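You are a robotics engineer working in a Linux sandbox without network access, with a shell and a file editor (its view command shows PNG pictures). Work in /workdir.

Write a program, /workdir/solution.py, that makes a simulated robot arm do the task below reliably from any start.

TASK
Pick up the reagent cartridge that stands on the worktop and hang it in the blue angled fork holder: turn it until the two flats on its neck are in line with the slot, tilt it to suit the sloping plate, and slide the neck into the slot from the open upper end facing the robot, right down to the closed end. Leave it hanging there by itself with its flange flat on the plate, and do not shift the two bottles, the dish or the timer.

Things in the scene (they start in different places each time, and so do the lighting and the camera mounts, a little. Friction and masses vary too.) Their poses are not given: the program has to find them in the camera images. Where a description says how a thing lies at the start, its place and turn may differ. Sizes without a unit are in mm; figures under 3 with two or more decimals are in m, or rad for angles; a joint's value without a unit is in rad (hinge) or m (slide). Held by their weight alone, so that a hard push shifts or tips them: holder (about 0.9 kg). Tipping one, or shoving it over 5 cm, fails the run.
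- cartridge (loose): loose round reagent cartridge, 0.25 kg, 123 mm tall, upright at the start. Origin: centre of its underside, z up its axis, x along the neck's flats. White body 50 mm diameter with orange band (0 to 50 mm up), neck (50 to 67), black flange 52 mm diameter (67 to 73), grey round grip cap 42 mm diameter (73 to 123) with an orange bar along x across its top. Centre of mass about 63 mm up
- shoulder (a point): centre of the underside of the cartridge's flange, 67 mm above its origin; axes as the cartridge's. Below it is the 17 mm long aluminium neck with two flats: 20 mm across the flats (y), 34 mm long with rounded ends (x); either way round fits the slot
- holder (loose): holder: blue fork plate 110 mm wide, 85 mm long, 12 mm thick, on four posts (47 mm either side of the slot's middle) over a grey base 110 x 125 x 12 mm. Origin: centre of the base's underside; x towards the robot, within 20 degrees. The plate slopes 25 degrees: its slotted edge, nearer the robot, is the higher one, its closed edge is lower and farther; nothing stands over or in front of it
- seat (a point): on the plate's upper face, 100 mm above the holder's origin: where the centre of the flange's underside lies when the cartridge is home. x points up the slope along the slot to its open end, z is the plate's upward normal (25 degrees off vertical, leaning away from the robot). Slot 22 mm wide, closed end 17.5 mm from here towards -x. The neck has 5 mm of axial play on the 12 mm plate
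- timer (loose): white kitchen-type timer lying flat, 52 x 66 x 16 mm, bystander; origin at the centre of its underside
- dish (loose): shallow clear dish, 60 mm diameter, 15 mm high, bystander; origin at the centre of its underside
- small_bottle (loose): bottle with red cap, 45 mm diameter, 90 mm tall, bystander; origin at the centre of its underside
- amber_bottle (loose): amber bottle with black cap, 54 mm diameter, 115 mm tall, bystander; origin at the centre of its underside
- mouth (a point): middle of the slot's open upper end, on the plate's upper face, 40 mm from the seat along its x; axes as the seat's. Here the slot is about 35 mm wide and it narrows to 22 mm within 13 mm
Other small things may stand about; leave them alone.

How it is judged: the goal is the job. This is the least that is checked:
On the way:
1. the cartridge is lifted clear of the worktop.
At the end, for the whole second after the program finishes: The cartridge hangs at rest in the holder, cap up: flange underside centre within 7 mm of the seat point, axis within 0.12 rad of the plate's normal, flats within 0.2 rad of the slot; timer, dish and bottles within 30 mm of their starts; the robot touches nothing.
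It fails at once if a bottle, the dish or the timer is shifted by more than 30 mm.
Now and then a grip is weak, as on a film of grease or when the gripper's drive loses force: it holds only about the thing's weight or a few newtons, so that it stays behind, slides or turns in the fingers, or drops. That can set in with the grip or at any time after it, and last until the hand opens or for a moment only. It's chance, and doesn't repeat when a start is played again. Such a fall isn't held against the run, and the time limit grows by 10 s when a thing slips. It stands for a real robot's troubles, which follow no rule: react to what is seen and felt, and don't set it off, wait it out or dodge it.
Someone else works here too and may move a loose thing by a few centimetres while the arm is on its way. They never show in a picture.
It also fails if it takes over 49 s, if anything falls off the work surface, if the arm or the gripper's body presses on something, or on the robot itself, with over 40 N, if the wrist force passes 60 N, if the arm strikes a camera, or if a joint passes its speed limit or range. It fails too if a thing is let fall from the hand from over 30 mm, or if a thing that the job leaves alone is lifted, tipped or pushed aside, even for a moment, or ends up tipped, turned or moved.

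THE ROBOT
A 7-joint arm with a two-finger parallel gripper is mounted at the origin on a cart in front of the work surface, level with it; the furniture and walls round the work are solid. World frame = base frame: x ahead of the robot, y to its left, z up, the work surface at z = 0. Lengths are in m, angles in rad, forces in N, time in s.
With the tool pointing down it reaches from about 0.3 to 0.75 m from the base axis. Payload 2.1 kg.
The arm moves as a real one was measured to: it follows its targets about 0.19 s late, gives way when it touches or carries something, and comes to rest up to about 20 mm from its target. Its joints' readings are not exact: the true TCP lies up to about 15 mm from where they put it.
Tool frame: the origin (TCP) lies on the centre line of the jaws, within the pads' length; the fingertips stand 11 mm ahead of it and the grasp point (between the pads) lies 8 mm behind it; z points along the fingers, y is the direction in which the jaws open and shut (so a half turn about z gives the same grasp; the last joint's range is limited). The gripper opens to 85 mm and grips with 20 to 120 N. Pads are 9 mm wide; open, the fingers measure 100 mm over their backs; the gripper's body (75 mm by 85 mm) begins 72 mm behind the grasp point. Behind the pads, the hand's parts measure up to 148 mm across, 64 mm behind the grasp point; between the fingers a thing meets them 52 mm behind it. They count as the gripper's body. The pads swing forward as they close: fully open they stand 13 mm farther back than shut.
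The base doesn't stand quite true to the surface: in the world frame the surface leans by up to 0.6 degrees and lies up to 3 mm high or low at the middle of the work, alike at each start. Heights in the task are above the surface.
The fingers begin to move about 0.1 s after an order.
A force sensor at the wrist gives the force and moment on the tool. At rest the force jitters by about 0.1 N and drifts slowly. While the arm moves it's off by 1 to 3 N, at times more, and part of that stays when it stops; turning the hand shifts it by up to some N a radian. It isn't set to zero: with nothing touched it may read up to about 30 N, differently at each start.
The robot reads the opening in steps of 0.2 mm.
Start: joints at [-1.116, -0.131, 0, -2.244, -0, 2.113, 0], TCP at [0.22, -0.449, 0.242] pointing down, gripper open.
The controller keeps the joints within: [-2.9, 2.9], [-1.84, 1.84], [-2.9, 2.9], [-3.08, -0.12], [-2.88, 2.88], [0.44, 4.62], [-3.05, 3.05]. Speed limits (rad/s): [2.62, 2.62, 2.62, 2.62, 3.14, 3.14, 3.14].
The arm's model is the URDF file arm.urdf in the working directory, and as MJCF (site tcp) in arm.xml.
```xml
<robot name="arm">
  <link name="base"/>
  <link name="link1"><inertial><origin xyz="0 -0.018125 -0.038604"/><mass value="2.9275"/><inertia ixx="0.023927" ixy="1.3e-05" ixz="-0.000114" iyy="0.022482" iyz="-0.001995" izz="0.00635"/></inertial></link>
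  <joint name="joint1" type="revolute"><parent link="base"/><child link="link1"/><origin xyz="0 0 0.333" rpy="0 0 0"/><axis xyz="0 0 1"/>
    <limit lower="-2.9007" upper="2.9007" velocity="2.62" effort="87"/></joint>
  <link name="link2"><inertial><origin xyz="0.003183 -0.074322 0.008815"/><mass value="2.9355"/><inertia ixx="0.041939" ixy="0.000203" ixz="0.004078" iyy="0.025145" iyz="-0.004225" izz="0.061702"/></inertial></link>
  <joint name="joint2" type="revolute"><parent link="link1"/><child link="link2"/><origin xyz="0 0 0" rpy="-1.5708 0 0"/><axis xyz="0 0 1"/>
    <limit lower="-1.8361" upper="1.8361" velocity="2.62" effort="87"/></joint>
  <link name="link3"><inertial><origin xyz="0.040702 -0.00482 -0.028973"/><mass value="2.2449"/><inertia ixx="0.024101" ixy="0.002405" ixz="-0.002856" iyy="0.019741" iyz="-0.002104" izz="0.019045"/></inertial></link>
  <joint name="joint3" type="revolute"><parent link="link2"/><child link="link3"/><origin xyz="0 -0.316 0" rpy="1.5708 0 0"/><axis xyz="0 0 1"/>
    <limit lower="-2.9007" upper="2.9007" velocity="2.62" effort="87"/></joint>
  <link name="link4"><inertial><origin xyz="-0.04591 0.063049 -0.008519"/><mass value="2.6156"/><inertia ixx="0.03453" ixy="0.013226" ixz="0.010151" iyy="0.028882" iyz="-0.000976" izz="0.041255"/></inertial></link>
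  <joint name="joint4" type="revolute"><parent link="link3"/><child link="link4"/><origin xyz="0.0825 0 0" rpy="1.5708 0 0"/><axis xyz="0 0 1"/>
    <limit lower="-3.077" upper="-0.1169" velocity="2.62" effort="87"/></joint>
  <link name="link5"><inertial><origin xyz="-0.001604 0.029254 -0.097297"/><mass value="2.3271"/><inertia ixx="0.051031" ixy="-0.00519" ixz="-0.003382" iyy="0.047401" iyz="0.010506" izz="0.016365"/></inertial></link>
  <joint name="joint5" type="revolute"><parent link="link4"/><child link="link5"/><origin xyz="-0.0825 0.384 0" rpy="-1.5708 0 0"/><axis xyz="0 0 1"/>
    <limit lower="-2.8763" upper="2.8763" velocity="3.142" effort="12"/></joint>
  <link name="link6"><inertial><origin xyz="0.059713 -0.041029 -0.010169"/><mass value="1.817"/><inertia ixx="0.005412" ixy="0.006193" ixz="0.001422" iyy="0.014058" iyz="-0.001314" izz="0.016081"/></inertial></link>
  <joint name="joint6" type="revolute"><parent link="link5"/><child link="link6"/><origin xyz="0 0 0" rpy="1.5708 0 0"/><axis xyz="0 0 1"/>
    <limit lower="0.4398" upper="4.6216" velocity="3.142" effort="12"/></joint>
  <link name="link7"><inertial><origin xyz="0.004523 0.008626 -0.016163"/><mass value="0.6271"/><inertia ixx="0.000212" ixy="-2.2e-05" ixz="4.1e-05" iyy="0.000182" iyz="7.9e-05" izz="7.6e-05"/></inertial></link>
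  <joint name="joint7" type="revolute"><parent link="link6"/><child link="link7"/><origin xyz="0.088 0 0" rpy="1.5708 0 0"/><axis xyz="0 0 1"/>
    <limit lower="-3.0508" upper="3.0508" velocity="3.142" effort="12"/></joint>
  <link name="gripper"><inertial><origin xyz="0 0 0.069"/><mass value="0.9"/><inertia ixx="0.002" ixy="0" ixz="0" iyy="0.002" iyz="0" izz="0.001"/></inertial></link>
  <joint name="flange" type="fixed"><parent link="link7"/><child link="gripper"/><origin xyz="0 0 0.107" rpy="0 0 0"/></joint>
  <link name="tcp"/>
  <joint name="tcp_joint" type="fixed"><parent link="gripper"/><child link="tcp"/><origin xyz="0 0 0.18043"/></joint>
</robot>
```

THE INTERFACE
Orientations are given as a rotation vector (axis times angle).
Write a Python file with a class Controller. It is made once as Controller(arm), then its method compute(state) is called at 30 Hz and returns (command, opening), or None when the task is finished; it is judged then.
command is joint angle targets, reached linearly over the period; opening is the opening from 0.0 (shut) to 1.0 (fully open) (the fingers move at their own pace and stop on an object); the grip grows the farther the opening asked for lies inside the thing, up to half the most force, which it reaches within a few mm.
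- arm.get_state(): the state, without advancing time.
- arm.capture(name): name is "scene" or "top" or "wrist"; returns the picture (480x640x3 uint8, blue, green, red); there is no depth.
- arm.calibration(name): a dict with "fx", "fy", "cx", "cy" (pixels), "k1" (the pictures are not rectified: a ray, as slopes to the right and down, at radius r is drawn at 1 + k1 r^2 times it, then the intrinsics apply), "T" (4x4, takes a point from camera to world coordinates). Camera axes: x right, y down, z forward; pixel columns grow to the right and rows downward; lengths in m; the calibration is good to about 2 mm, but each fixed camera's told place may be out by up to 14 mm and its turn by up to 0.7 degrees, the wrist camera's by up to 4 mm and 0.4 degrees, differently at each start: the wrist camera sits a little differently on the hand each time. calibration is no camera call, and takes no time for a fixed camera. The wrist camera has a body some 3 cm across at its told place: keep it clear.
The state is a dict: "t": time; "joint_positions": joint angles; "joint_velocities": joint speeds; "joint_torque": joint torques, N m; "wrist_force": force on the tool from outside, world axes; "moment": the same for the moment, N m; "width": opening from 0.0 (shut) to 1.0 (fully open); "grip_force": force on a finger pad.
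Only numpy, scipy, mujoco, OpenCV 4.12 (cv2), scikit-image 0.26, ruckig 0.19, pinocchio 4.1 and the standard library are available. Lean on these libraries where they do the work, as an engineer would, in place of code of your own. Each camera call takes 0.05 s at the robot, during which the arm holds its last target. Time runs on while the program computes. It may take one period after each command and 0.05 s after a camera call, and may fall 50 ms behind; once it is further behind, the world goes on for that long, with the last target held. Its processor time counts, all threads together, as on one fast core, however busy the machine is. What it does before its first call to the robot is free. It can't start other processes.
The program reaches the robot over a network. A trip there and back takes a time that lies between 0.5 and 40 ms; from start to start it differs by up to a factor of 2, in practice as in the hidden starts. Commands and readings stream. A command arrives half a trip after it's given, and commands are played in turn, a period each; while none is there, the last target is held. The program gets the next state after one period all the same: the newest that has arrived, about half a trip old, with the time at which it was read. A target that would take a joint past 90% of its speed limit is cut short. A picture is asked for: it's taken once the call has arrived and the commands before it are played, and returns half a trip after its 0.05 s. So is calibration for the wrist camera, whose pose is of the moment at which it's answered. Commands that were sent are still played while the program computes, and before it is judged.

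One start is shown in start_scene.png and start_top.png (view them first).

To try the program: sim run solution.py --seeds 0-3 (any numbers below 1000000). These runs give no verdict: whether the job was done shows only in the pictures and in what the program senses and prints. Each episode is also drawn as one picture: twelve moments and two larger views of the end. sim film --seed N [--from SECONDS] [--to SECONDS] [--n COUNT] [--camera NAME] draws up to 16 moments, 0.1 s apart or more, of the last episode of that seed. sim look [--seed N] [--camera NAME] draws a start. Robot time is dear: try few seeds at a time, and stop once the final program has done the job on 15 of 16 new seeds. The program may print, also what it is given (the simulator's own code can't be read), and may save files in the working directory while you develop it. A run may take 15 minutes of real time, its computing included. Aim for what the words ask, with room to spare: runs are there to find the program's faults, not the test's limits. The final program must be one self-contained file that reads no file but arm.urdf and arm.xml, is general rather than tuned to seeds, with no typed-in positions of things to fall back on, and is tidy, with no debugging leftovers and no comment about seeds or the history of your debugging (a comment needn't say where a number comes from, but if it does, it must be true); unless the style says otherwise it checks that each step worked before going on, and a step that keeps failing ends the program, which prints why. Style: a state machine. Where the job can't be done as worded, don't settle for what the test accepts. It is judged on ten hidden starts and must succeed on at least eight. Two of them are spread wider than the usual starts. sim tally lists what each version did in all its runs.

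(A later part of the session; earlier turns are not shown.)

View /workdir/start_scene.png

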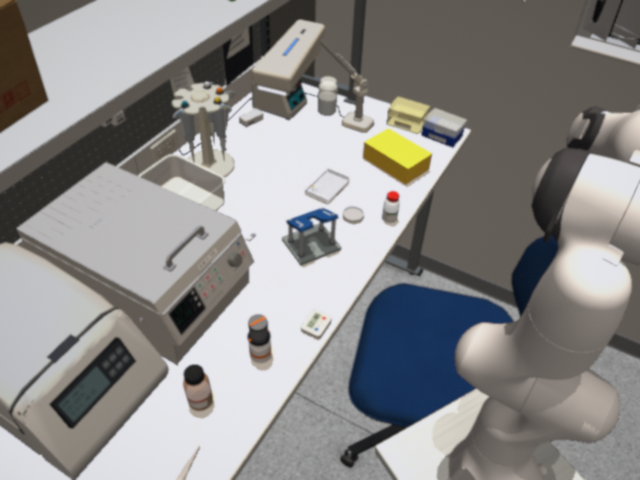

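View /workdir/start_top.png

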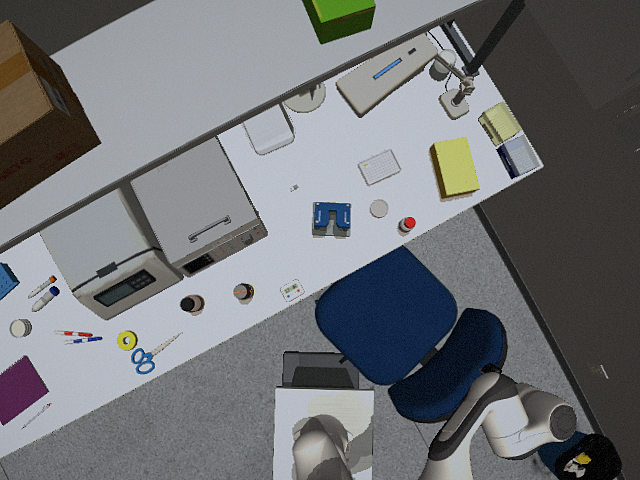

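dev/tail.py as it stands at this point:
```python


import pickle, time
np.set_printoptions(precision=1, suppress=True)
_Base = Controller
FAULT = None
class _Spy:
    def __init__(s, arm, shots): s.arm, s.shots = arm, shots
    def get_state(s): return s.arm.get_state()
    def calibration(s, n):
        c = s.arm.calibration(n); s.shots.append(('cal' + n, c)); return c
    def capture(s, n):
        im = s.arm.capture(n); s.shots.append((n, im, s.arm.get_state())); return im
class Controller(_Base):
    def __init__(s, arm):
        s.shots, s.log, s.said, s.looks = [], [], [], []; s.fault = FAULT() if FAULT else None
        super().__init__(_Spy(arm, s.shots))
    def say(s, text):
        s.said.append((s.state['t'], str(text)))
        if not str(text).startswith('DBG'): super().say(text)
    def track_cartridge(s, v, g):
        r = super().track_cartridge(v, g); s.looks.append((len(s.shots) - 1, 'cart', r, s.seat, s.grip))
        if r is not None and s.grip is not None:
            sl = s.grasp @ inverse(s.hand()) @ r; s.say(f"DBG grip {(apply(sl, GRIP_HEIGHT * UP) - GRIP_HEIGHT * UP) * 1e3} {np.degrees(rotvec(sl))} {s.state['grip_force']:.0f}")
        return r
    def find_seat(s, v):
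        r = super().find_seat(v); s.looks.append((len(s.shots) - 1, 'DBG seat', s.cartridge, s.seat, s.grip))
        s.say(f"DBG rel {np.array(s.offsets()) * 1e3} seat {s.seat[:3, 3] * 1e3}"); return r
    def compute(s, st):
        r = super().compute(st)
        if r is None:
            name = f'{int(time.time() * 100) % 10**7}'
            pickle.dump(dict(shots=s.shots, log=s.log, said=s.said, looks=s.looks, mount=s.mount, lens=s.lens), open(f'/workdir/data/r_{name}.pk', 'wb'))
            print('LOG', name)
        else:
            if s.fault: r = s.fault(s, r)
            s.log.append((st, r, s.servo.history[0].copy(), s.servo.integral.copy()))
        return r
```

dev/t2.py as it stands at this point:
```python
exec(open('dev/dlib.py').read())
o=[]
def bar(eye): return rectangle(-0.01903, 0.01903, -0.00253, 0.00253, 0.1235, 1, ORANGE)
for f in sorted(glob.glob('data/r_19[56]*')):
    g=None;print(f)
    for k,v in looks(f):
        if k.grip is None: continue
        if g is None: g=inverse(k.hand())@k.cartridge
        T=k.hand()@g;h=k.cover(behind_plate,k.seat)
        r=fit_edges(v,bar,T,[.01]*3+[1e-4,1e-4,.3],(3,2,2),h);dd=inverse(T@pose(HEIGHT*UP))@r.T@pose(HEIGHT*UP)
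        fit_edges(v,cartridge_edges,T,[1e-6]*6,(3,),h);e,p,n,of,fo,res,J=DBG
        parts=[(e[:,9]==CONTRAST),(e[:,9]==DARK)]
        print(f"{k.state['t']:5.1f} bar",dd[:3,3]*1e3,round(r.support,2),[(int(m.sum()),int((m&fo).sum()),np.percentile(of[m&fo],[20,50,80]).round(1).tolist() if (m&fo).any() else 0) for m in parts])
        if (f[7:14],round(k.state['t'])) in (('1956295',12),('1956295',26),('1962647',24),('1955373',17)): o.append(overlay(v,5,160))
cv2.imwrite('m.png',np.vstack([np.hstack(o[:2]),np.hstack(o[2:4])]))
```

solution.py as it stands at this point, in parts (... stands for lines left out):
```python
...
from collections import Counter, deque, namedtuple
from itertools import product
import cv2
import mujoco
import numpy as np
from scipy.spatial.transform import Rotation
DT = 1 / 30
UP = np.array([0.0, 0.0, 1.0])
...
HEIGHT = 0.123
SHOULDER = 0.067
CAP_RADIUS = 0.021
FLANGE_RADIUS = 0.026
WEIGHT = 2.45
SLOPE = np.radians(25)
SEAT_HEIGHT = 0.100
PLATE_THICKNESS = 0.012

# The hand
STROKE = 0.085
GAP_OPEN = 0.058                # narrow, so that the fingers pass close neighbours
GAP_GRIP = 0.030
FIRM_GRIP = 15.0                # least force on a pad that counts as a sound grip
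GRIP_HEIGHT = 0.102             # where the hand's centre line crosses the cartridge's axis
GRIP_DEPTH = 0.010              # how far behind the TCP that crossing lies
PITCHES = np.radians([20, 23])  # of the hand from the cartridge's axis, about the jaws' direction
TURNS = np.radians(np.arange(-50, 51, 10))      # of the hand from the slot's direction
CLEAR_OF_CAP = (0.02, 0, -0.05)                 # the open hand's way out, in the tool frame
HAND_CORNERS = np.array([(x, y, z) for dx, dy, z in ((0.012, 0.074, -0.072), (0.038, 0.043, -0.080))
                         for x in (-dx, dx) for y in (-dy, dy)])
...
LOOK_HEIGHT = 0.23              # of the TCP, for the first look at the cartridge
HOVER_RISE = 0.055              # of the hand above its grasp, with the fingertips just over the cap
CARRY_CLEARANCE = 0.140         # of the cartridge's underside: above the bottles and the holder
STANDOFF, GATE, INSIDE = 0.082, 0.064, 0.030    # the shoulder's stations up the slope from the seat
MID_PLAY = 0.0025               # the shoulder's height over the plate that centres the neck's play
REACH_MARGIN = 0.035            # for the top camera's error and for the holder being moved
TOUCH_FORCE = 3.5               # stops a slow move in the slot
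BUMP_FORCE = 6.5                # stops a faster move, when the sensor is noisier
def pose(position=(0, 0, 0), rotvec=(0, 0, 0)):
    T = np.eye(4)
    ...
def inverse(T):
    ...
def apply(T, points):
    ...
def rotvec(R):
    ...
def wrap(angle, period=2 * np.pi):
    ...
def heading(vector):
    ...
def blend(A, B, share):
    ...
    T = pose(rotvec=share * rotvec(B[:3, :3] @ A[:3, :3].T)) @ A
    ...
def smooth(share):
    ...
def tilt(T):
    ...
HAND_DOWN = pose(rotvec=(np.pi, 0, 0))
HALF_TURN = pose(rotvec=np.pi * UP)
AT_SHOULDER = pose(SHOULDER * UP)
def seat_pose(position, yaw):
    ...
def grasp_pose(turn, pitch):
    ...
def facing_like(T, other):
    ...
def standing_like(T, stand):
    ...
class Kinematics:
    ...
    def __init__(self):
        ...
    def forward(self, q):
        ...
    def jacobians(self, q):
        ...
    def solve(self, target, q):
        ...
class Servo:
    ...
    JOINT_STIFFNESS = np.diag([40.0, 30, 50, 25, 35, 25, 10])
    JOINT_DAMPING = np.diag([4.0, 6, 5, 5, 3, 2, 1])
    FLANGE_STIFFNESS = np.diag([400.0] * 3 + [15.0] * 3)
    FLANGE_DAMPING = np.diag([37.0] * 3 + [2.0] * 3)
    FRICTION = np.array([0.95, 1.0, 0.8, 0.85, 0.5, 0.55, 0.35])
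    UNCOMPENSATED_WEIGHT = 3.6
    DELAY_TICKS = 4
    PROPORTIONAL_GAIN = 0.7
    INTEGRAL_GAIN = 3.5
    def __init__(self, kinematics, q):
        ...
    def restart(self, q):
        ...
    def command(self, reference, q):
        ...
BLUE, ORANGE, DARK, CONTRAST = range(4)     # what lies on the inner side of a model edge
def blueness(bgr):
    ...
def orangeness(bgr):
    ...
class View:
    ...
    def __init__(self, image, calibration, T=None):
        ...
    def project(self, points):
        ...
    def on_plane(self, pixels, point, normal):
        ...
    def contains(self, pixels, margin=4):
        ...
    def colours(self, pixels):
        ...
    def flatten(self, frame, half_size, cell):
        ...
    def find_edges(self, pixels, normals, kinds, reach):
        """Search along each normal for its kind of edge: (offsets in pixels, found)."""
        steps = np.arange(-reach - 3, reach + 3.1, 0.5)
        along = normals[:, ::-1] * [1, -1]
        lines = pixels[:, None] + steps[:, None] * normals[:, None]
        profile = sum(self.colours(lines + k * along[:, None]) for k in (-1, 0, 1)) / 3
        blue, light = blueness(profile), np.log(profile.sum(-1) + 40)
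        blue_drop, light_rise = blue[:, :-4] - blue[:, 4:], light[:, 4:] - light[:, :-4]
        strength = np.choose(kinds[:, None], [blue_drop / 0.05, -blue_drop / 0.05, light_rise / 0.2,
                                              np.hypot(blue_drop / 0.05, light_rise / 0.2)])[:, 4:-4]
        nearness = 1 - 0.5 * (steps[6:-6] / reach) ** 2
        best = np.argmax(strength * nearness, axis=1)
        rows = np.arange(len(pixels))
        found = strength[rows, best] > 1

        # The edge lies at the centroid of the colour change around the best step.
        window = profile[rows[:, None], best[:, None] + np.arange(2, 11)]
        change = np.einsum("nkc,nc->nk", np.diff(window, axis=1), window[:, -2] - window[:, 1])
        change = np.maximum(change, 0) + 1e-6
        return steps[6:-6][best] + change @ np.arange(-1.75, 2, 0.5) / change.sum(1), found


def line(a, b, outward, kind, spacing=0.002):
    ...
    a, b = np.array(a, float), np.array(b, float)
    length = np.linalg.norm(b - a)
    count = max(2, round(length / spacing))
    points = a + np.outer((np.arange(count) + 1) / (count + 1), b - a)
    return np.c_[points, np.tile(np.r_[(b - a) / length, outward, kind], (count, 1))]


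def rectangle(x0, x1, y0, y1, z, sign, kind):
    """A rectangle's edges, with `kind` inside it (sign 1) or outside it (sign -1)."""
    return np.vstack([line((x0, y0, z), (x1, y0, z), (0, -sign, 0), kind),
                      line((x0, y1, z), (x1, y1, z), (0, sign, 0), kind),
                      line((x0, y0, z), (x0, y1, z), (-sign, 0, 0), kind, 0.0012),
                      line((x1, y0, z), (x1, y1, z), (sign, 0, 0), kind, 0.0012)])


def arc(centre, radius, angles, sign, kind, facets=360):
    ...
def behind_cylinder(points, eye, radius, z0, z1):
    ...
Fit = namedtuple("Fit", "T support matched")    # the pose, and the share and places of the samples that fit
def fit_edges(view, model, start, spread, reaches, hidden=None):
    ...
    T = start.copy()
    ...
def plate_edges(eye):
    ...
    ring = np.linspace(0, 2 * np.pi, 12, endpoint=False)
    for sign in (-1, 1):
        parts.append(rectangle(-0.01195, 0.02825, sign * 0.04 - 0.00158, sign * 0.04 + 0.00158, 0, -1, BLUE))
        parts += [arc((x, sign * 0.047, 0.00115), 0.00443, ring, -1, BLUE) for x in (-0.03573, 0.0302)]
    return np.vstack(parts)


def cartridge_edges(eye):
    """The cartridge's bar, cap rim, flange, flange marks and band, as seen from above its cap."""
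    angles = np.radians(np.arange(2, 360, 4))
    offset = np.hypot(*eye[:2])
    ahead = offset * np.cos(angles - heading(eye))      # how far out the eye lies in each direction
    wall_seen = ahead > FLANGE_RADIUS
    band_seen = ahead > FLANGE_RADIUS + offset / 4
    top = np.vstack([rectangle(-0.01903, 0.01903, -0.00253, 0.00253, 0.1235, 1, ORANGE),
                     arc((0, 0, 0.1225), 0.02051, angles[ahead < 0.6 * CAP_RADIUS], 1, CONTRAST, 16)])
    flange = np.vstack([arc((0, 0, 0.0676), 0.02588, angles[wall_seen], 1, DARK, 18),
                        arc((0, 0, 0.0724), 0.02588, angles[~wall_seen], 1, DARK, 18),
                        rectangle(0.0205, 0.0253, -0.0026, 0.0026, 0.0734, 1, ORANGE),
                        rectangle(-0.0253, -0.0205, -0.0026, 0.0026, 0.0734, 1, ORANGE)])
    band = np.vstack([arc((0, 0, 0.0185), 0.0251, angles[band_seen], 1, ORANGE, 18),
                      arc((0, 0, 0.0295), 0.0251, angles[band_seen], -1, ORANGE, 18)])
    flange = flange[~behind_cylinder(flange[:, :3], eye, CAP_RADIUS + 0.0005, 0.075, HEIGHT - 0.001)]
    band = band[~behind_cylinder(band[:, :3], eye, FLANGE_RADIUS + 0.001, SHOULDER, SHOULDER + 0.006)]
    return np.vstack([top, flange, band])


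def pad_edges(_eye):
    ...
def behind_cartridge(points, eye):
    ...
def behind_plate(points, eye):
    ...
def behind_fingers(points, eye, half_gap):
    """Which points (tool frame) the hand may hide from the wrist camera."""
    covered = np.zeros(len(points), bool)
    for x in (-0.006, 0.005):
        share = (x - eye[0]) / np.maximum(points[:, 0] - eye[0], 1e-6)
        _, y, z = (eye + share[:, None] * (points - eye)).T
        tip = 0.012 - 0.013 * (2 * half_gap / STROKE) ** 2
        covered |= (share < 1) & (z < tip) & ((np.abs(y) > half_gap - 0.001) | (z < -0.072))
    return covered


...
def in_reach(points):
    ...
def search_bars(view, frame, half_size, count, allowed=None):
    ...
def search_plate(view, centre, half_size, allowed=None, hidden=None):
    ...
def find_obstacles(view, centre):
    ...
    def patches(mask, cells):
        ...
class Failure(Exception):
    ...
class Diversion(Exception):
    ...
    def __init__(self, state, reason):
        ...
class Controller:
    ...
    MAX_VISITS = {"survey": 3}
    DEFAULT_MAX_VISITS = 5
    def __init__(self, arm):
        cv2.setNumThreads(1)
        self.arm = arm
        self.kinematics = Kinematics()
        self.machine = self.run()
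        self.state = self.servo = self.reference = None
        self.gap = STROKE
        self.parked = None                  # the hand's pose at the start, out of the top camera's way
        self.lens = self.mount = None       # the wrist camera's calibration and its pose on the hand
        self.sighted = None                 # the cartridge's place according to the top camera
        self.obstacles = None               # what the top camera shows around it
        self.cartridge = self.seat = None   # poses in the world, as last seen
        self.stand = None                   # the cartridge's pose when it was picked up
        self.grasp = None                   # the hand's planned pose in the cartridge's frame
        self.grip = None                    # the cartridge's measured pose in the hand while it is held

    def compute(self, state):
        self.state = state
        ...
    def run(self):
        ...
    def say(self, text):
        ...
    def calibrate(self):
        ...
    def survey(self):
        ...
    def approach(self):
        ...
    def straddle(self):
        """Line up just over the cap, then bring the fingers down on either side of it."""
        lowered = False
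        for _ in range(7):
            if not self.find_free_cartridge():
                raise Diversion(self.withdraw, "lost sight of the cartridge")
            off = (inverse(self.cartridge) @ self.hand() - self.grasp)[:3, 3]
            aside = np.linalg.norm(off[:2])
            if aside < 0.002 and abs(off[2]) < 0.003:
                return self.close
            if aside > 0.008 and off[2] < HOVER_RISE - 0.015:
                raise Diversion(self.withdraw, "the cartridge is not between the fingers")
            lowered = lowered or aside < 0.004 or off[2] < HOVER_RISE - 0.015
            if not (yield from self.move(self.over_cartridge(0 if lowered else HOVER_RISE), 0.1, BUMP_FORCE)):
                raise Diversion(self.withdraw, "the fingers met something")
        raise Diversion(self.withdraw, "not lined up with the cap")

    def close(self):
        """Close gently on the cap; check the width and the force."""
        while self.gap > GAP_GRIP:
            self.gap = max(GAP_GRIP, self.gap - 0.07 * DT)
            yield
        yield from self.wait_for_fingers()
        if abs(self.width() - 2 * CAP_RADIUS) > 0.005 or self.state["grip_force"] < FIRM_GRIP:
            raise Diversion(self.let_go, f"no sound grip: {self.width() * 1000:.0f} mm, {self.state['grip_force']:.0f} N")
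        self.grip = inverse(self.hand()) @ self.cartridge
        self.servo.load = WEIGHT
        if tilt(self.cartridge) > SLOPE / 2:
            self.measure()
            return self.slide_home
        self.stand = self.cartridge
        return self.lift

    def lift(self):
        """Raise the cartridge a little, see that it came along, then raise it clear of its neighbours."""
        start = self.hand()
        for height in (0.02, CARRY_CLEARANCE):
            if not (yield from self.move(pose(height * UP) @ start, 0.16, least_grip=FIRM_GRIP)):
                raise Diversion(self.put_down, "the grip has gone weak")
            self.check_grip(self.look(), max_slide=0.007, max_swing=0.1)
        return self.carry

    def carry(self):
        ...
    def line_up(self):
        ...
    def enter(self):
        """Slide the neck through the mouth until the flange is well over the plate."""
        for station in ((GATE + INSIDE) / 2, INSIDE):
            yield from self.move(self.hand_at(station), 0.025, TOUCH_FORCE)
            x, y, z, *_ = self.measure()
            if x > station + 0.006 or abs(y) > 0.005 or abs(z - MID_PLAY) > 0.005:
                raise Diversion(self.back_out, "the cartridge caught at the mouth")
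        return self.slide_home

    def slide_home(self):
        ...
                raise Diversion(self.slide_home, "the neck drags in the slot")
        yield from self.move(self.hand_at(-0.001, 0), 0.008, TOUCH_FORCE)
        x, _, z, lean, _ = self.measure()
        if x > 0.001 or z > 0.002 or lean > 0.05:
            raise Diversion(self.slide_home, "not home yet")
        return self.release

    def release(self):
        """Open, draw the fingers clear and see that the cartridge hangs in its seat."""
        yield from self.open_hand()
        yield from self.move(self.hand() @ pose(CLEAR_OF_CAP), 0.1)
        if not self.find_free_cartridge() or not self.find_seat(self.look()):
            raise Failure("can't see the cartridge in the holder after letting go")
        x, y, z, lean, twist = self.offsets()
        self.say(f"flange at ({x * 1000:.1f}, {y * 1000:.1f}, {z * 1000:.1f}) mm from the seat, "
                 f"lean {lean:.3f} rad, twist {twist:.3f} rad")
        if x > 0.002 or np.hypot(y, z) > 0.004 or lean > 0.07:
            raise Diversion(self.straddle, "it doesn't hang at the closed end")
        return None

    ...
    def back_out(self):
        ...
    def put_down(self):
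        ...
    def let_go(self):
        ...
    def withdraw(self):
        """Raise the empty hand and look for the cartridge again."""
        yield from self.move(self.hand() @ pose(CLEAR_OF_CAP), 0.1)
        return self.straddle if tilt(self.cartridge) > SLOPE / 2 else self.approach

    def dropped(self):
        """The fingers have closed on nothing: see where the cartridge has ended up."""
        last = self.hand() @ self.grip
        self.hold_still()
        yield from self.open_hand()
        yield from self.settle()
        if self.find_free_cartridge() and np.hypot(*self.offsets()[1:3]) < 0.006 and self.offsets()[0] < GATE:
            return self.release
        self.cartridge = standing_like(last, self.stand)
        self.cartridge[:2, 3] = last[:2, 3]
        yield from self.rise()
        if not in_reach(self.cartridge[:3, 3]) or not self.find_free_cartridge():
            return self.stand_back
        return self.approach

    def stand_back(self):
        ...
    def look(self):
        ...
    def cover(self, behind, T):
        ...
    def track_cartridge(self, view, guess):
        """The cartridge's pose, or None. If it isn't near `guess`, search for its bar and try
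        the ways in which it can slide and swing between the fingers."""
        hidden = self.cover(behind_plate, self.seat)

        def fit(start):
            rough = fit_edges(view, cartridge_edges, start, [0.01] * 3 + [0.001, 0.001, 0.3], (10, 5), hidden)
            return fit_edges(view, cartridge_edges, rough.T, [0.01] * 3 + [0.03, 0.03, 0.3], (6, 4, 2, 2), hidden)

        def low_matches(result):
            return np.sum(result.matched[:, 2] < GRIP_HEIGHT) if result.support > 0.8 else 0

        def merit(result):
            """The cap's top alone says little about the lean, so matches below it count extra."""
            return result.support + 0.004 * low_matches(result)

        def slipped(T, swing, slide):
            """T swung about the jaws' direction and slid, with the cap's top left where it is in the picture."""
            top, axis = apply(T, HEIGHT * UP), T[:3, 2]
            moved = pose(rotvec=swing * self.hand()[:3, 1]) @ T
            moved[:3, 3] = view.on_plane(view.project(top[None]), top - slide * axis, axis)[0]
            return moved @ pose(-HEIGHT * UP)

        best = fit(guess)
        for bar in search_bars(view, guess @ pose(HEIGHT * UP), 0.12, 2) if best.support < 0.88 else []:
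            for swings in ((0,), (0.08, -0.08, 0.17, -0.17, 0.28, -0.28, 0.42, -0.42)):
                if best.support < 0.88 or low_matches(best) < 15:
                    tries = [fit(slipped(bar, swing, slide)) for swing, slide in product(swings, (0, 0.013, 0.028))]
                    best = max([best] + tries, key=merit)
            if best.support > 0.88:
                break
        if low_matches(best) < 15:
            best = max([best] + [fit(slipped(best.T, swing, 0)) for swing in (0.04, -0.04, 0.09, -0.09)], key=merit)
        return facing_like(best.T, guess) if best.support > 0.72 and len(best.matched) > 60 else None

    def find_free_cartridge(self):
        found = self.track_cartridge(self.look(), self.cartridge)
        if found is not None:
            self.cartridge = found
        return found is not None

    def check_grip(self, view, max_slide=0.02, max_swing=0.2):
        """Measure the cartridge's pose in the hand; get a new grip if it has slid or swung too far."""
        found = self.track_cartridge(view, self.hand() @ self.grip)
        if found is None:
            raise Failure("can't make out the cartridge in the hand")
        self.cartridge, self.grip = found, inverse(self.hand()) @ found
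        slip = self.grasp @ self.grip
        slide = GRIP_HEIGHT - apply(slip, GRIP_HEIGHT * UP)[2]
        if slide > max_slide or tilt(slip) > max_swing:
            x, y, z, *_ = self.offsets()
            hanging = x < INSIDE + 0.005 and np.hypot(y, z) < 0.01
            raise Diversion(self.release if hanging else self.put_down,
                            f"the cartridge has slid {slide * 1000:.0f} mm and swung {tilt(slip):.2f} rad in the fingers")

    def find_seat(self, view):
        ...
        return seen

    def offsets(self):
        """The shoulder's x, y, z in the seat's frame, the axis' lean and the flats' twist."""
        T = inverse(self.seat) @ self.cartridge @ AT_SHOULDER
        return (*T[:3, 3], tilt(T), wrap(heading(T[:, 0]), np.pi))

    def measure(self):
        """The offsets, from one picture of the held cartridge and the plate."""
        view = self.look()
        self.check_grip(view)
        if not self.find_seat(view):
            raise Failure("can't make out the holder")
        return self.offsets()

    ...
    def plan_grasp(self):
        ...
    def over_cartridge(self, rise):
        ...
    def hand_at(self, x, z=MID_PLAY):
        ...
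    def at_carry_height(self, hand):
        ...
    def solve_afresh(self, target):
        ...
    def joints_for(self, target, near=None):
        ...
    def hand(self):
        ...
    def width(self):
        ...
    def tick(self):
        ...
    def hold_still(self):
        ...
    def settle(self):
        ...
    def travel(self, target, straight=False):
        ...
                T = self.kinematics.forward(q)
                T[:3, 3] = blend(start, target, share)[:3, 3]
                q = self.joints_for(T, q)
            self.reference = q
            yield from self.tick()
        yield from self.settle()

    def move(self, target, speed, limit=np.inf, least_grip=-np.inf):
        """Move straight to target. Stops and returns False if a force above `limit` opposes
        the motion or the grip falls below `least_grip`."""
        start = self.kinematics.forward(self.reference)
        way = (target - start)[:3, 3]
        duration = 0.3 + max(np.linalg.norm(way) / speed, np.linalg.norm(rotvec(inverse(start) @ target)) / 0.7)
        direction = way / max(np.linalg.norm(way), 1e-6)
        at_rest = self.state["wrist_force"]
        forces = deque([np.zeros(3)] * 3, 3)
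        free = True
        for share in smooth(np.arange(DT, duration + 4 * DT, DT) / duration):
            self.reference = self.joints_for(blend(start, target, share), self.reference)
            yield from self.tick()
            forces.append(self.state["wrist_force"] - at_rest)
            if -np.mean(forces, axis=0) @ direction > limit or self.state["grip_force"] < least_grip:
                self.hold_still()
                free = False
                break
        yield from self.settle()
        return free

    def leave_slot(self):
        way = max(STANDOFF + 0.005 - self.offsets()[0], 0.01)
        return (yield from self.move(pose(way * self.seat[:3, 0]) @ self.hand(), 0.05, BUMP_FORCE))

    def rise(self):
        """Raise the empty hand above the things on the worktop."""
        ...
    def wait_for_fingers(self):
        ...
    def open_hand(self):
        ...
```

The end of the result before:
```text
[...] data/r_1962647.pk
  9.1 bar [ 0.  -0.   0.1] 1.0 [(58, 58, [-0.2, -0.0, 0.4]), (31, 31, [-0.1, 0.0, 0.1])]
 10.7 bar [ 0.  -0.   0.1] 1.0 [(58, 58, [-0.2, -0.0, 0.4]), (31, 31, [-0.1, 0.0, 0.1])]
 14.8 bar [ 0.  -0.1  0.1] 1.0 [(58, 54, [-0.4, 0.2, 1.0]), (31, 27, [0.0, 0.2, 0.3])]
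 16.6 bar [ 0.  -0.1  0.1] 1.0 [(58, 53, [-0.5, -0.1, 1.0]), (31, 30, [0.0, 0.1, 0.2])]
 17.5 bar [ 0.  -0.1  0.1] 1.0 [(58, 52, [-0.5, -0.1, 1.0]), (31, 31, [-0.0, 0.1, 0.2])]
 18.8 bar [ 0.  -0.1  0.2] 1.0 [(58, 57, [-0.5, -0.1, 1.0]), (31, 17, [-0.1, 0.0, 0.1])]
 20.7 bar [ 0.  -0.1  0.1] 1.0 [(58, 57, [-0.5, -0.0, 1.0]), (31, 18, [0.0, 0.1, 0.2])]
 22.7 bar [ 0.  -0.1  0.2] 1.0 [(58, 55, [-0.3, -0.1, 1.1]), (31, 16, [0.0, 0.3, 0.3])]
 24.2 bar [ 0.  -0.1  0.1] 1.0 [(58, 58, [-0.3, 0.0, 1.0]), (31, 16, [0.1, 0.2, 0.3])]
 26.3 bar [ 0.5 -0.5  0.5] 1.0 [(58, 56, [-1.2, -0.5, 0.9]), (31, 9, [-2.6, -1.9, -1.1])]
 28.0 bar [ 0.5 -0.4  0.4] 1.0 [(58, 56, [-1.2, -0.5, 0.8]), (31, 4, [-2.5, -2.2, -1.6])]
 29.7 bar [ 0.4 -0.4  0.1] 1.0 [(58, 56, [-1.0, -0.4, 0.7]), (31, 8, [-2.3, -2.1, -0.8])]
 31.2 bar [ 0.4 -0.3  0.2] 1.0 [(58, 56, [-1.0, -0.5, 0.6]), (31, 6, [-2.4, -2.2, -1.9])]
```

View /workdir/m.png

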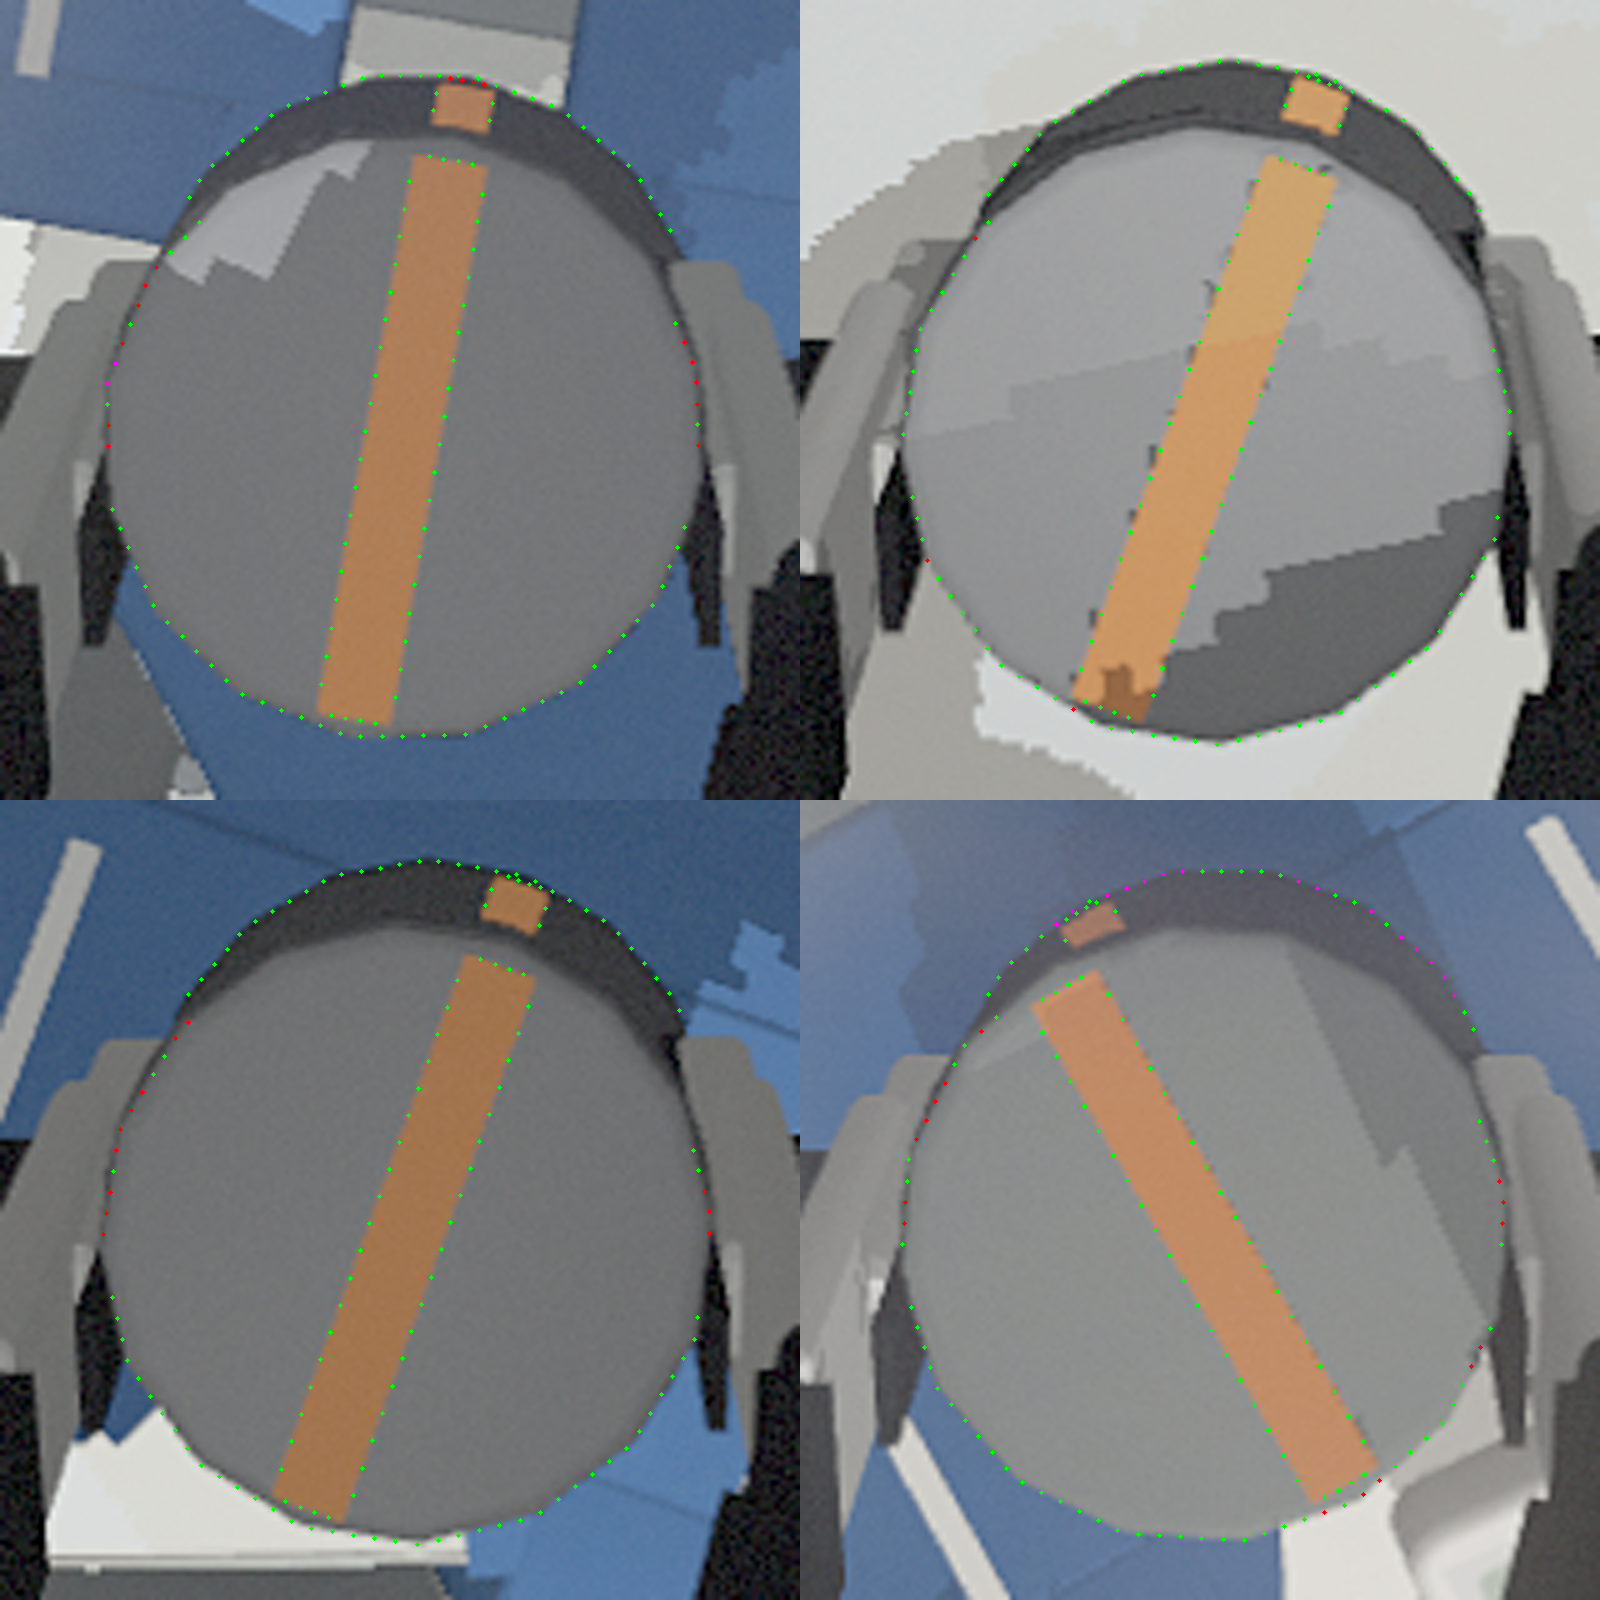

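```bash
cd /workdir; python - <<'E'
exec(open('dev/sub.py').read())
sub('solution.py',
("def rectangle(x0, x1, y0, y1, z, sign, kind):","def rectangle(x0, x1, y0, y1, z, sign, kind, end_spacing=0.0012):"),
("(-sign, 0, 0), kind, 0.0012)","(-sign, 0, 0), kind, end_spacing)"),("(sign, 0, 0), kind, 0.0012)","(sign, 0, 0), kind, end_spacing)"),
("def cartridge_edges(eye):",'''def bar_edges(_eye):
    """The orange bar on the cap. Its edges are little affected by shadow, glare or background."""
    return rectangle(-0.01903, 0.01903, -0.00253, 0.00253, 0.1235, 1, ORANGE, 0.0006)


def cartridge_edges(eye):'''),
("""np.vstack([rectangle(-0.01903, 0.01903, -0.00253, 0.00253, 0.1235, 1, ORANGE),
                     arc((0, 0, 0.1225), 0.02051, angles[ahead < 0.6 * CAP_RADIUS], 1, CONTRAST, 16)])""",
"""np.vstack([bar_edges(eye), arc((0, 0, 0.1225), 0.02051, angles[ahead < 0.6 * CAP_RADIUS][::2], 1, CONTRAST, 16)])"""),
("""        strength = np.choose(kinds[:, None], [blue_drop / 0.05, -blue_drop / 0.05, light_rise / 0.2,
                                              np.hypot(blue_drop / 0.05, light_rise / 0.2)])[:, 4:-4]""",
"""        hue, brightness = blue_drop / 0.05, light_rise / 0.2
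        strength = np.choose(kinds[:, None], [hue, -hue, brightness + np.clip(-hue, 0, 1) / 2,
                                              np.hypot(hue, brightness)])[:, 4:-4]"""),
('''may hide from the wrist camera."""
    covered = np.zeros(len(points), bool)''','''may hide from the wrist camera, or that lie against a pad."""
    covered = (np.abs(np.abs(points[:, 1]) - half_gap) < 0.003) & (np.abs(points[:, 0]) < 0.02) & (points[:, 2] < 0)'''),
("return result.support + 0.004 * low_matches(result)","return result.support + 0.004 * low_matches(result) - 0.3 * tilt(inverse(guess) @ result.T)"),
(("    def find_free_cartridge","        slip = self.grasp"),'''    def fit_bar(self, view, start, reaches):
        """The cartridge's pose from its bar alone, with the lean taken as in `start`."""
        top = pose(HEIGHT * UP)
        fit = fit_edges(view, bar_edges, start, [0.01] * 3 + [1e-4, 1e-4, 0.3], reaches, self.cover(behind_plate, self.seat))
        moved = (fit.T @ top - start @ top)[:3, 3]
        return fit, apply(inverse(start), start[:3, 3] + moved)

    def find_free_cartridge(self):
        """Look for the cartridge where it was last: hanging flat on the plate, or standing."""
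        view = self.look()
        if not self.in_slot():
            found = self.track_cartridge(view, self.cartridge)
        elif self.find_seat(view):
            flat = self.seat @ pose((self.offsets()[0], 0, -SHOULDER))
            starts = [flat] + search_bars(view, flat @ pose(HEIGHT * UP), 0.06, 1)
            best = max((self.fit_bar(view, start, (10, 6, 3, 2)) for start in starts), key=lambda fit: fit.support)
            found = facing_like(best.T, self.cartridge) if best.support > 0.85 else None
        else:
            found = None
        if found is not None:
            self.cartridge = found
        return found is not None

    def check_grip(self, view, max_slide=0.02, max_swing=0.2, afresh=False):
        """Follow the cartridge's pose in the hand; get a new grip if it has slid or swung too far.

        The pose is kept for as long as the bar stays put, since the other edges are hard to see
        against the plate.
        """
        self.cartridge = self.hand() @ self.grip
        bar = self.fit_bar(view, self.cartridge, (4, 2, 2))
        moved = inverse(self.cartridge) @ bar.T
        if afresh or bar.support < 0.85 or np.abs(np.r_[moved[:3, 3], rotvec(moved)[2]] / STEADY).max() > 1:
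            found = self.track_cartridge(view, self.cartridge)
            if found is None:
                raise Failure("can't make out the cartridge in the hand")
            self.cartridge, self.grip = found, inverse(self.hand()) @ found
'''),
(("    def fit_bar","    def find_free"),'''    def fit_bar(self, view, start, reaches):
        """The cartridge's pose from its bar alone, with the lean taken as in `start`."""
        spread = [0.01] * 3 + [1e-4, 1e-4, 0.3]
        return fit_edges(view, bar_edges, start, spread, reaches, self.cover(behind_plate, self.seat))

'''),
("""            x, y, z, *_ = self.offsets()
            hanging = x < INSIDE + 0.005 and np.hypot(y, z) < 0.01
            raise Diversion(self.release if hanging else self.put_down,""","""            raise Diversion(self.release if self.in_slot() else self.put_down,"""),
("    def measure(self):",'''    def in_slot(self):
        """Whether the cartridge is far enough in for the plate to carry it."""
        x, y, z, *_ = self.offsets()
        return -0.01 < x < INSIDE + 0.007 and np.hypot(y, z) < 0.01

    def measure(self):'''),
("GRIP_HEIGHT = 0.102","STEADY = np.array([0.0005, 0.0005, 0.0012, 0.015])      # bar's x, y, z and turn: less is no slip\nGRIP_HEIGHT = 0.102"),
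("max_slide=0.007, max_swing=0.1)","max_slide=0.007, max_swing=0.1, afresh=True)"),
("""        if tilt(self.cartridge) > SLOPE / 2:
            self.measure()
""","""        if self.in_slot():
            self.note_slot_start()
            self.measure()
"""),
("return self.straddle if tilt(self.cartridge) > SLOPE / 2 else","return self.straddle if self.in_slot() else"),
("        self.grip = None                    # the cartridge's measured pose in the hand while it is held\n",
 "        self.grip = None                    # the cartridge's measured pose in the hand while it is held\n        self.free_force = None              # the wrist's reading and the seat's place before sliding in\n        self.seat_before = None\n"),
(("        for station in ((GATE","    def release"),'''        self.note_slot_start()
        for station in ((GATE + INSIDE) / 2, INSIDE):
            x, y, z, *_ = yield from self.slide_to(station, MID_PLAY, 0.025)
            if x > station + 0.006 or abs(y) > 0.005 or abs(z - MID_PLAY) > 0.005:
                raise Diversion(self.back_out, "the cartridge caught at the mouth")
        return self.slide_home

    def slide_home(self):
        """Slide down to the closed end and lay the flange on the plate."""
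        for _ in range(4):
            x, _, z, *_ = self.offsets()
            if x < 0.001 and z < 0.002:
                return self.release
            if x > 0.008:
                yield from self.slide_to(0.003, 0.002, 0.03)
            else:
                yield from self.slide_to(-0.001, 0, 0.008)
        raise Diversion(self.release, "the neck drags in the slot")

'''),
("""        if not self.find_free_cartridge() or not self.find_seat(self.look()):
""","""        if not self.find_free_cartridge():
"""),
("""        x, y, z, lean, twist = self.offsets()
        self.say(f"flange at ({x * 1000:.1f}, {y * 1000:.1f}, {z * 1000:.1f}) mm from the seat, "
                 f"lean {lean:.3f} rad, twist {twist:.3f} rad")
        if x > 0.002 or np.hypot(y, z) > 0.004 or lean > 0.07:
            raise Diversion(self.straddle, "it doesn't hang at the closed end")""",
"""        x, y, z, _, twist = self.offsets()
        self.say(f"the cap is ({x * 1000:.1f}, {y * 1000:.1f}, {z * 1000:.1f}) mm and {twist:.3f} rad from its place")
        if abs(x) > 0.002 or abs(y) > 0.0025 or abs(z) > 0.004:
            raise Diversion(self.straddle, "it doesn't hang flat at the closed end")"""),
("""        last = self.hand() @ self.grip
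        self.hold_still()""","""        self.cartridge = last = self.hand() @ self.grip
        self.hold_still()"""),
("        if self.find_free_cartridge() and np.hypot(*self.offsets()[1:3]) < 0.006 and self.offsets()[0] < GATE:\n","        if self.in_slot():\n"),
("def move(self, target, speed, limit=np.inf, least_grip=-np.inf):","def move(self, target, speed, limit=np.inf, least_grip=-np.inf, free_force=None):"),
('at_rest = self.state["wrist_force"]','at_rest = self.state["wrist_force"] if free_force is None else free_force'),
("    def leave_slot(self):",'''    def note_slot_start(self):
        self.free_force, self.seat_before = self.state["wrist_force"], self.seat

    def slide_to(self, x, z, speed):
        """One guarded step along the slot; returns the offsets. Gives way if it shoves the holder."""
        yield from self.move(self.hand_at(x, z), speed, TOUCH_FORCE, free_force=self.free_force)
        offsets = self.measure()
        if np.linalg.norm((self.seat - self.seat_before)[:2, 3]) > 0.007:
            raise Diversion(self.release if self.in_slot() else self.back_out, "the holder has shifted")
        return offsets

    def leave_slot(self):'''),
("len(best.matched) > 60 else None","len(best.matched) > 55 else None"),
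)
sub('dev/tail.py',("    def find_seat(s, v):","""    def look(s):
        v = super().look(); s.looks.append((len(s.shots) - 1, 'look', s.cartridge if s.grip is None else s.hand() @ s.grip, s.seat, s.grip)); return v
    def find_seat(s, v):"""))
E
cat > dev/t3.py <<'E'
exec(open('dev/dlib.py').read())
for f in sorted(glob.glob('data/r_19*')):
    g=None;print(f);row=[]
    for k,v in looks(f):
        k.look=lambda:v
        if k.grip is None:
            if g is not None and k.in_slot(): ok=k.find_free_cartridge();print('  final',ok,np.array(k.offsets())*1e3)
            continue
        if g is None: g=inverse(k.hand())@k.track_cartridge(v,k.cartridge)
        T=k.hand()@g;t=time.process_time();r=k.track_cartridge(v,T);t=time.process_time()-t;e=inverse(T@AT_SHOULDER)@r@AT_SHOULDER
        b=k.fit_bar(v,T,(4,2,2));m=inverse(T)@b.T
        row.append(f"{e[2,3]*1e3:.1f}/{np.degrees(tilt(e)):.1f}/{t:.2f}/{np.abs(np.r_[m[:3,3],rotvec(m)[2]]/STEADY).max():.1f}")
    print('  ',' '.join(row))
E
OMP_NUM_THREADS=1 python dev/t3.py; OMP_NUM_THREADS=1 python dev/t1.py 19
```

```text
data/r_1915825.pk
  final True [ 0.1 -0.9 -0.5  0.  -2.9]
  final True [-0.3 -0.5 -0.5  0.  -2. ]
   0.0/0.0/0.02/0.3 -0.1/0.0/0.03/0.3 -0.4/0.1/0.02/0.4 -0.4/0.1/0.03/0.5 -0.5/0.2/0.02/0.5 -0.4/0.2/0.03/0.6 -0.3/0.3/0.03/0.5 -0.3/0.3/0.03/0.5 -0.2/0.1/0.03/0.3
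data/r_1915939.pk
  final True [-0.6  0.5 -0.2  0.  -2.4]
  final True [-0.2  0.7  0.6  0.  -1.9]
   0.0/0.0/0.01/0.1 -4.8/0.5/0.01/4.0 -5.1/0.4/0.02/4.3 -5.0/0.4/0.02/4.2 -5.0/0.4/0.02/4.2 -5.1/0.3/0.02/4.2 -5.2/0.3/0.02/4.3 -5.1/0.4/0.02/4.2 -5.1/0.5/0.03/4.3
data/r_1916236.pk
  final True [-0.8 -0.3  0.   0.   2.4]
  final True [-0.4 -0.5  0.6  0.   3.8]
   0.0/0.0/0.01/0.2 -0.0/0.0/0.01/0.2 -0.1/0.1/0.01/0.3 0.0/0.0/0.01/0.2 0.0/0.0/0.01/0.2 0.0/0.0/0.01/0.2 -0.1/0.2/0.01/0.3 0.0/0.1/0.01/0.3 0.1/0.2/0.01/0.3 0.1/0.1/0.01/0.3
data/r_1916541.pk
  final True [-0.6  0.5 -0.1  0.   2.2]
  final True [-0.5  0.5  0.1  0.   2.6]
   0.0/0.0/0.01/0.1 -0.0/0.0/0.01/0.1 0.2/0.1/0.01/0.2 0.3/0.1/0.01/0.2 0.2/0.1/0.01/0.2 0.2/0.1/0.01/0.2 0.1/0.2/0.01/0.2 0.1/0.2/0.01/0.2 0.2/0.1/0.01/0.3
data/r_1954427.pk
  final True [-0.5 -0.1  0.5  0.   0.7]
  final True [-0.6 -0.   0.5  0.   1. ]
   0.0/0.0/0.01/0.1 -0.0/0.0/0.01/0.0 0.0/0.0/0.01/0.2 -0.1/0.0/0.01/0.1 -0.1/0.0/0.01/0.1 0.0/0.0/0.01/0.1 0.1/0.0/0.01/0.2 0.1/0.0/0.01/0.2 0.1/0.0/0.01/0.2
data/r_1954619.pk
  final True [-0.5 -0.1  0.2  0.  -3.8]
  final True [-0.3 -0.1  0.5  0.  -3. ]
   0.0/0.0/0.01/0.4 0.1/0.1/0.01/0.2 -0.1/0.0/0.01/0.1 -0.3/0.0/0.01/0.4 -0.2/0.0/0.01/0.3 -0.1/0.0/0.01/0.1 -0.1/0.1/0.01/0.2 -0.1/0.1/0.01/0.2 -0.2/0.1/0.01/0.2
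data/r_1955373.pk
  final True [-0.1  0.8  0.5  0.  -1.9]
  final True [-0.1  0.8  0.6  0.  -1.7]
   0.0/0.0/0.01/0.0 -0.1/0.0/0.01/0.1 -0.1/0.0/0.01/0.2 -0.1/0.0/0.01/0.2 -0.2/0.0/0.01/0.2 -0.1/0.0/0.01/0.2 -0.1/0.0/0.01/0.2 -0.1/0.1/0.01/0.2 -0.1/0.1/0.01/0.2 -0.1/0.1/0.01/0.2 -0.1/0.2/0.03/0.1
data/r_1956295.pk
   -0.0/0.0/0.01/0.1 -0.0/0.0/0.01/0.1 0.2/0.0/0.01/0.1 0.1/0.0/0.01/0.2 0.1/0.0/0.01/0.2 0.2/0.1/0.01/0.2 0.2/0.1/0.01/0.2 -0.0/0.1/0.01/0.1 -0.0/0.1/0.01/0.2 0.1/0.2/0.01/0.2 0.0/0.2/0.01/0.2 0.0/0.1/0.01/0.2 0.0/0.1/0.01/0.2
data/r_1959456.pk
  final True [-0.1 -0.7  0.8  0.  -2.4]
  final True [-0.2 -0.6  0.9  0.  -2.7]
   0.0/0.0/0.01/0.0 -0.1/0.0/0.01/0.1 -0.2/0.0/0.01/0.2 -0.1/0.0/0.01/0.1 -0.0/0.1/0.01/0.1 -0.1/0.0/0.01/0.2 -0.1/0.1/0.01/0.1 -0.2/0.1/0.01/0.1 -0.1/0.1/0.01/0.2
data/r_1959653.pk
  final True [-0.1 -0.8  0.   0.  -4.7]
  final True [-0.1 -0.8  0.1  0.  -4.9]
   0.0/0.0/0.01/0.0 -0.1/0.0/0.01/0.1 -0.2/0.1/0.01/0.2 -0.2/0.0/0.01/0.1 -0.2/0.0/0.01/0.1 -0.2/0.1/0.01/0.2 -0.2/0.1/0.02/0.1 -0.2/0.1/0.02/0.2 -0.2/0.1/0.02/0.2
data/r_1961815.pk
  final True [-0.5  0.6  4.2  0.  -3.3]
  final True [-0.6  0.6  4.2  0.  -2.5]
   0.0/0.0/0.02/0.1 0.1/0.0/0.01/0.1 0.0/0.1/0.01/0.2 -0.0/0.1/0.01/0.1 -0.0/0.1/0.02/0.1 -0.0/0.1/0.01/0.1 0.0/0.1/0.02/0.1 0.1/0.1/0.02/0.1 0.0/0.2/0.01/0.1 -0.0/0.1/0.01/0.1
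data/r_1962647.pk
   0.0/0.0/0.01/0.0 -0.0/0.0/0.01/0.1 0.0/0.0/0.01/0.2 -0.1/0.0/0.01/0.2 -0.1/0.0/0.01/0.2 -0.0/0.0/0.01/0.2 -0.0/0.0/0.03/0.2 0.0/0.0/0.01/0.2 0.1/0.0/0.01/0.2 0.1/2.2/0.01/1.0 0.1/2.2/0.01/1.1 -0.1/1.9/0.02/0.8 -0.1/1.8/0.01/0.9
data/r_1915825.pk 9 11.2833 (0, 2, 0.01394659900000006, np.float64(7.159150618188333), np.float64(2.9524889167165154))
data/r_1915825.pk 10 12.5917 (0, 2, 0.7175111739999998, 99, 99)
data/r_1915825.pk 11 13.775 (0, 3, 0.13002955999999966, np.float64(6.044142563058854), np.float64(2.4957426500873994))
data/r_1955373.pk 12 16.0333 (0, 2, 0.4864875170000005, 99, 99)
data/r_1955373.pk 15 20.325 (1, 0, 0.05157633299999986, 99, np.float64(2.0280390853380434))
data/r_1955373.pk 16 21.575 (1, 0, 0.05501520400000004, 99, np.float64(4.146700140938334))
data/r_1955373.pk 17 22.8333 (1, 0, 0.0479549879999972, 99, np.float64(8.192606050456194))
data/r_1961815.pk 12 16.2417 (0, 2, 0.012638681000002094, np.float64(7.660291758791511), np.float64(3.0967052894147455))
data/r_1961815.pk 13 17.0 (0, 2, 0.4081374560000022, np.float64(3.4525349353609154), np.float64(1.4602294601559174))
data/r_1961815.pk 14 18.525 (0, 3, 0.013362432999997509, np.float64(4.5571429552795575), np.float64(1.97999902420094))
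data/r_1961815.pk 17 23.05 (1, 0, 0.07512370199999907, 99, np.float64(4.146700140938335))
data/r_1954619.pk 14 17.7583 (0, 3, 0.08836554699999866, np.float64(5.232473201864497), np.float64(2.181819879173422))
data/r_1959653.pk 12 16.8583 (0, 2, 0.019426465000000448, np.float64(6.911594749008055), np.float64(2.7763859448971098))
0 0 126 bad 0 t 0.10575064181746027 1.151144429 [0. 0.]
0 1 126 bad 0 t 0.030294115325396814 0.7038937870000002 [0. 0.]
0 2 104 bad 6 t 0.3995702096153847 0.7842745050000008 [0.1 0.1]
0 3 104 bad 3 t 0.1755977367884614 0.676996108 [0.1 0. ]
1 0 210 bad 4 t 0.042482211976190475 0.14793009499999998 [0. 0.]
```

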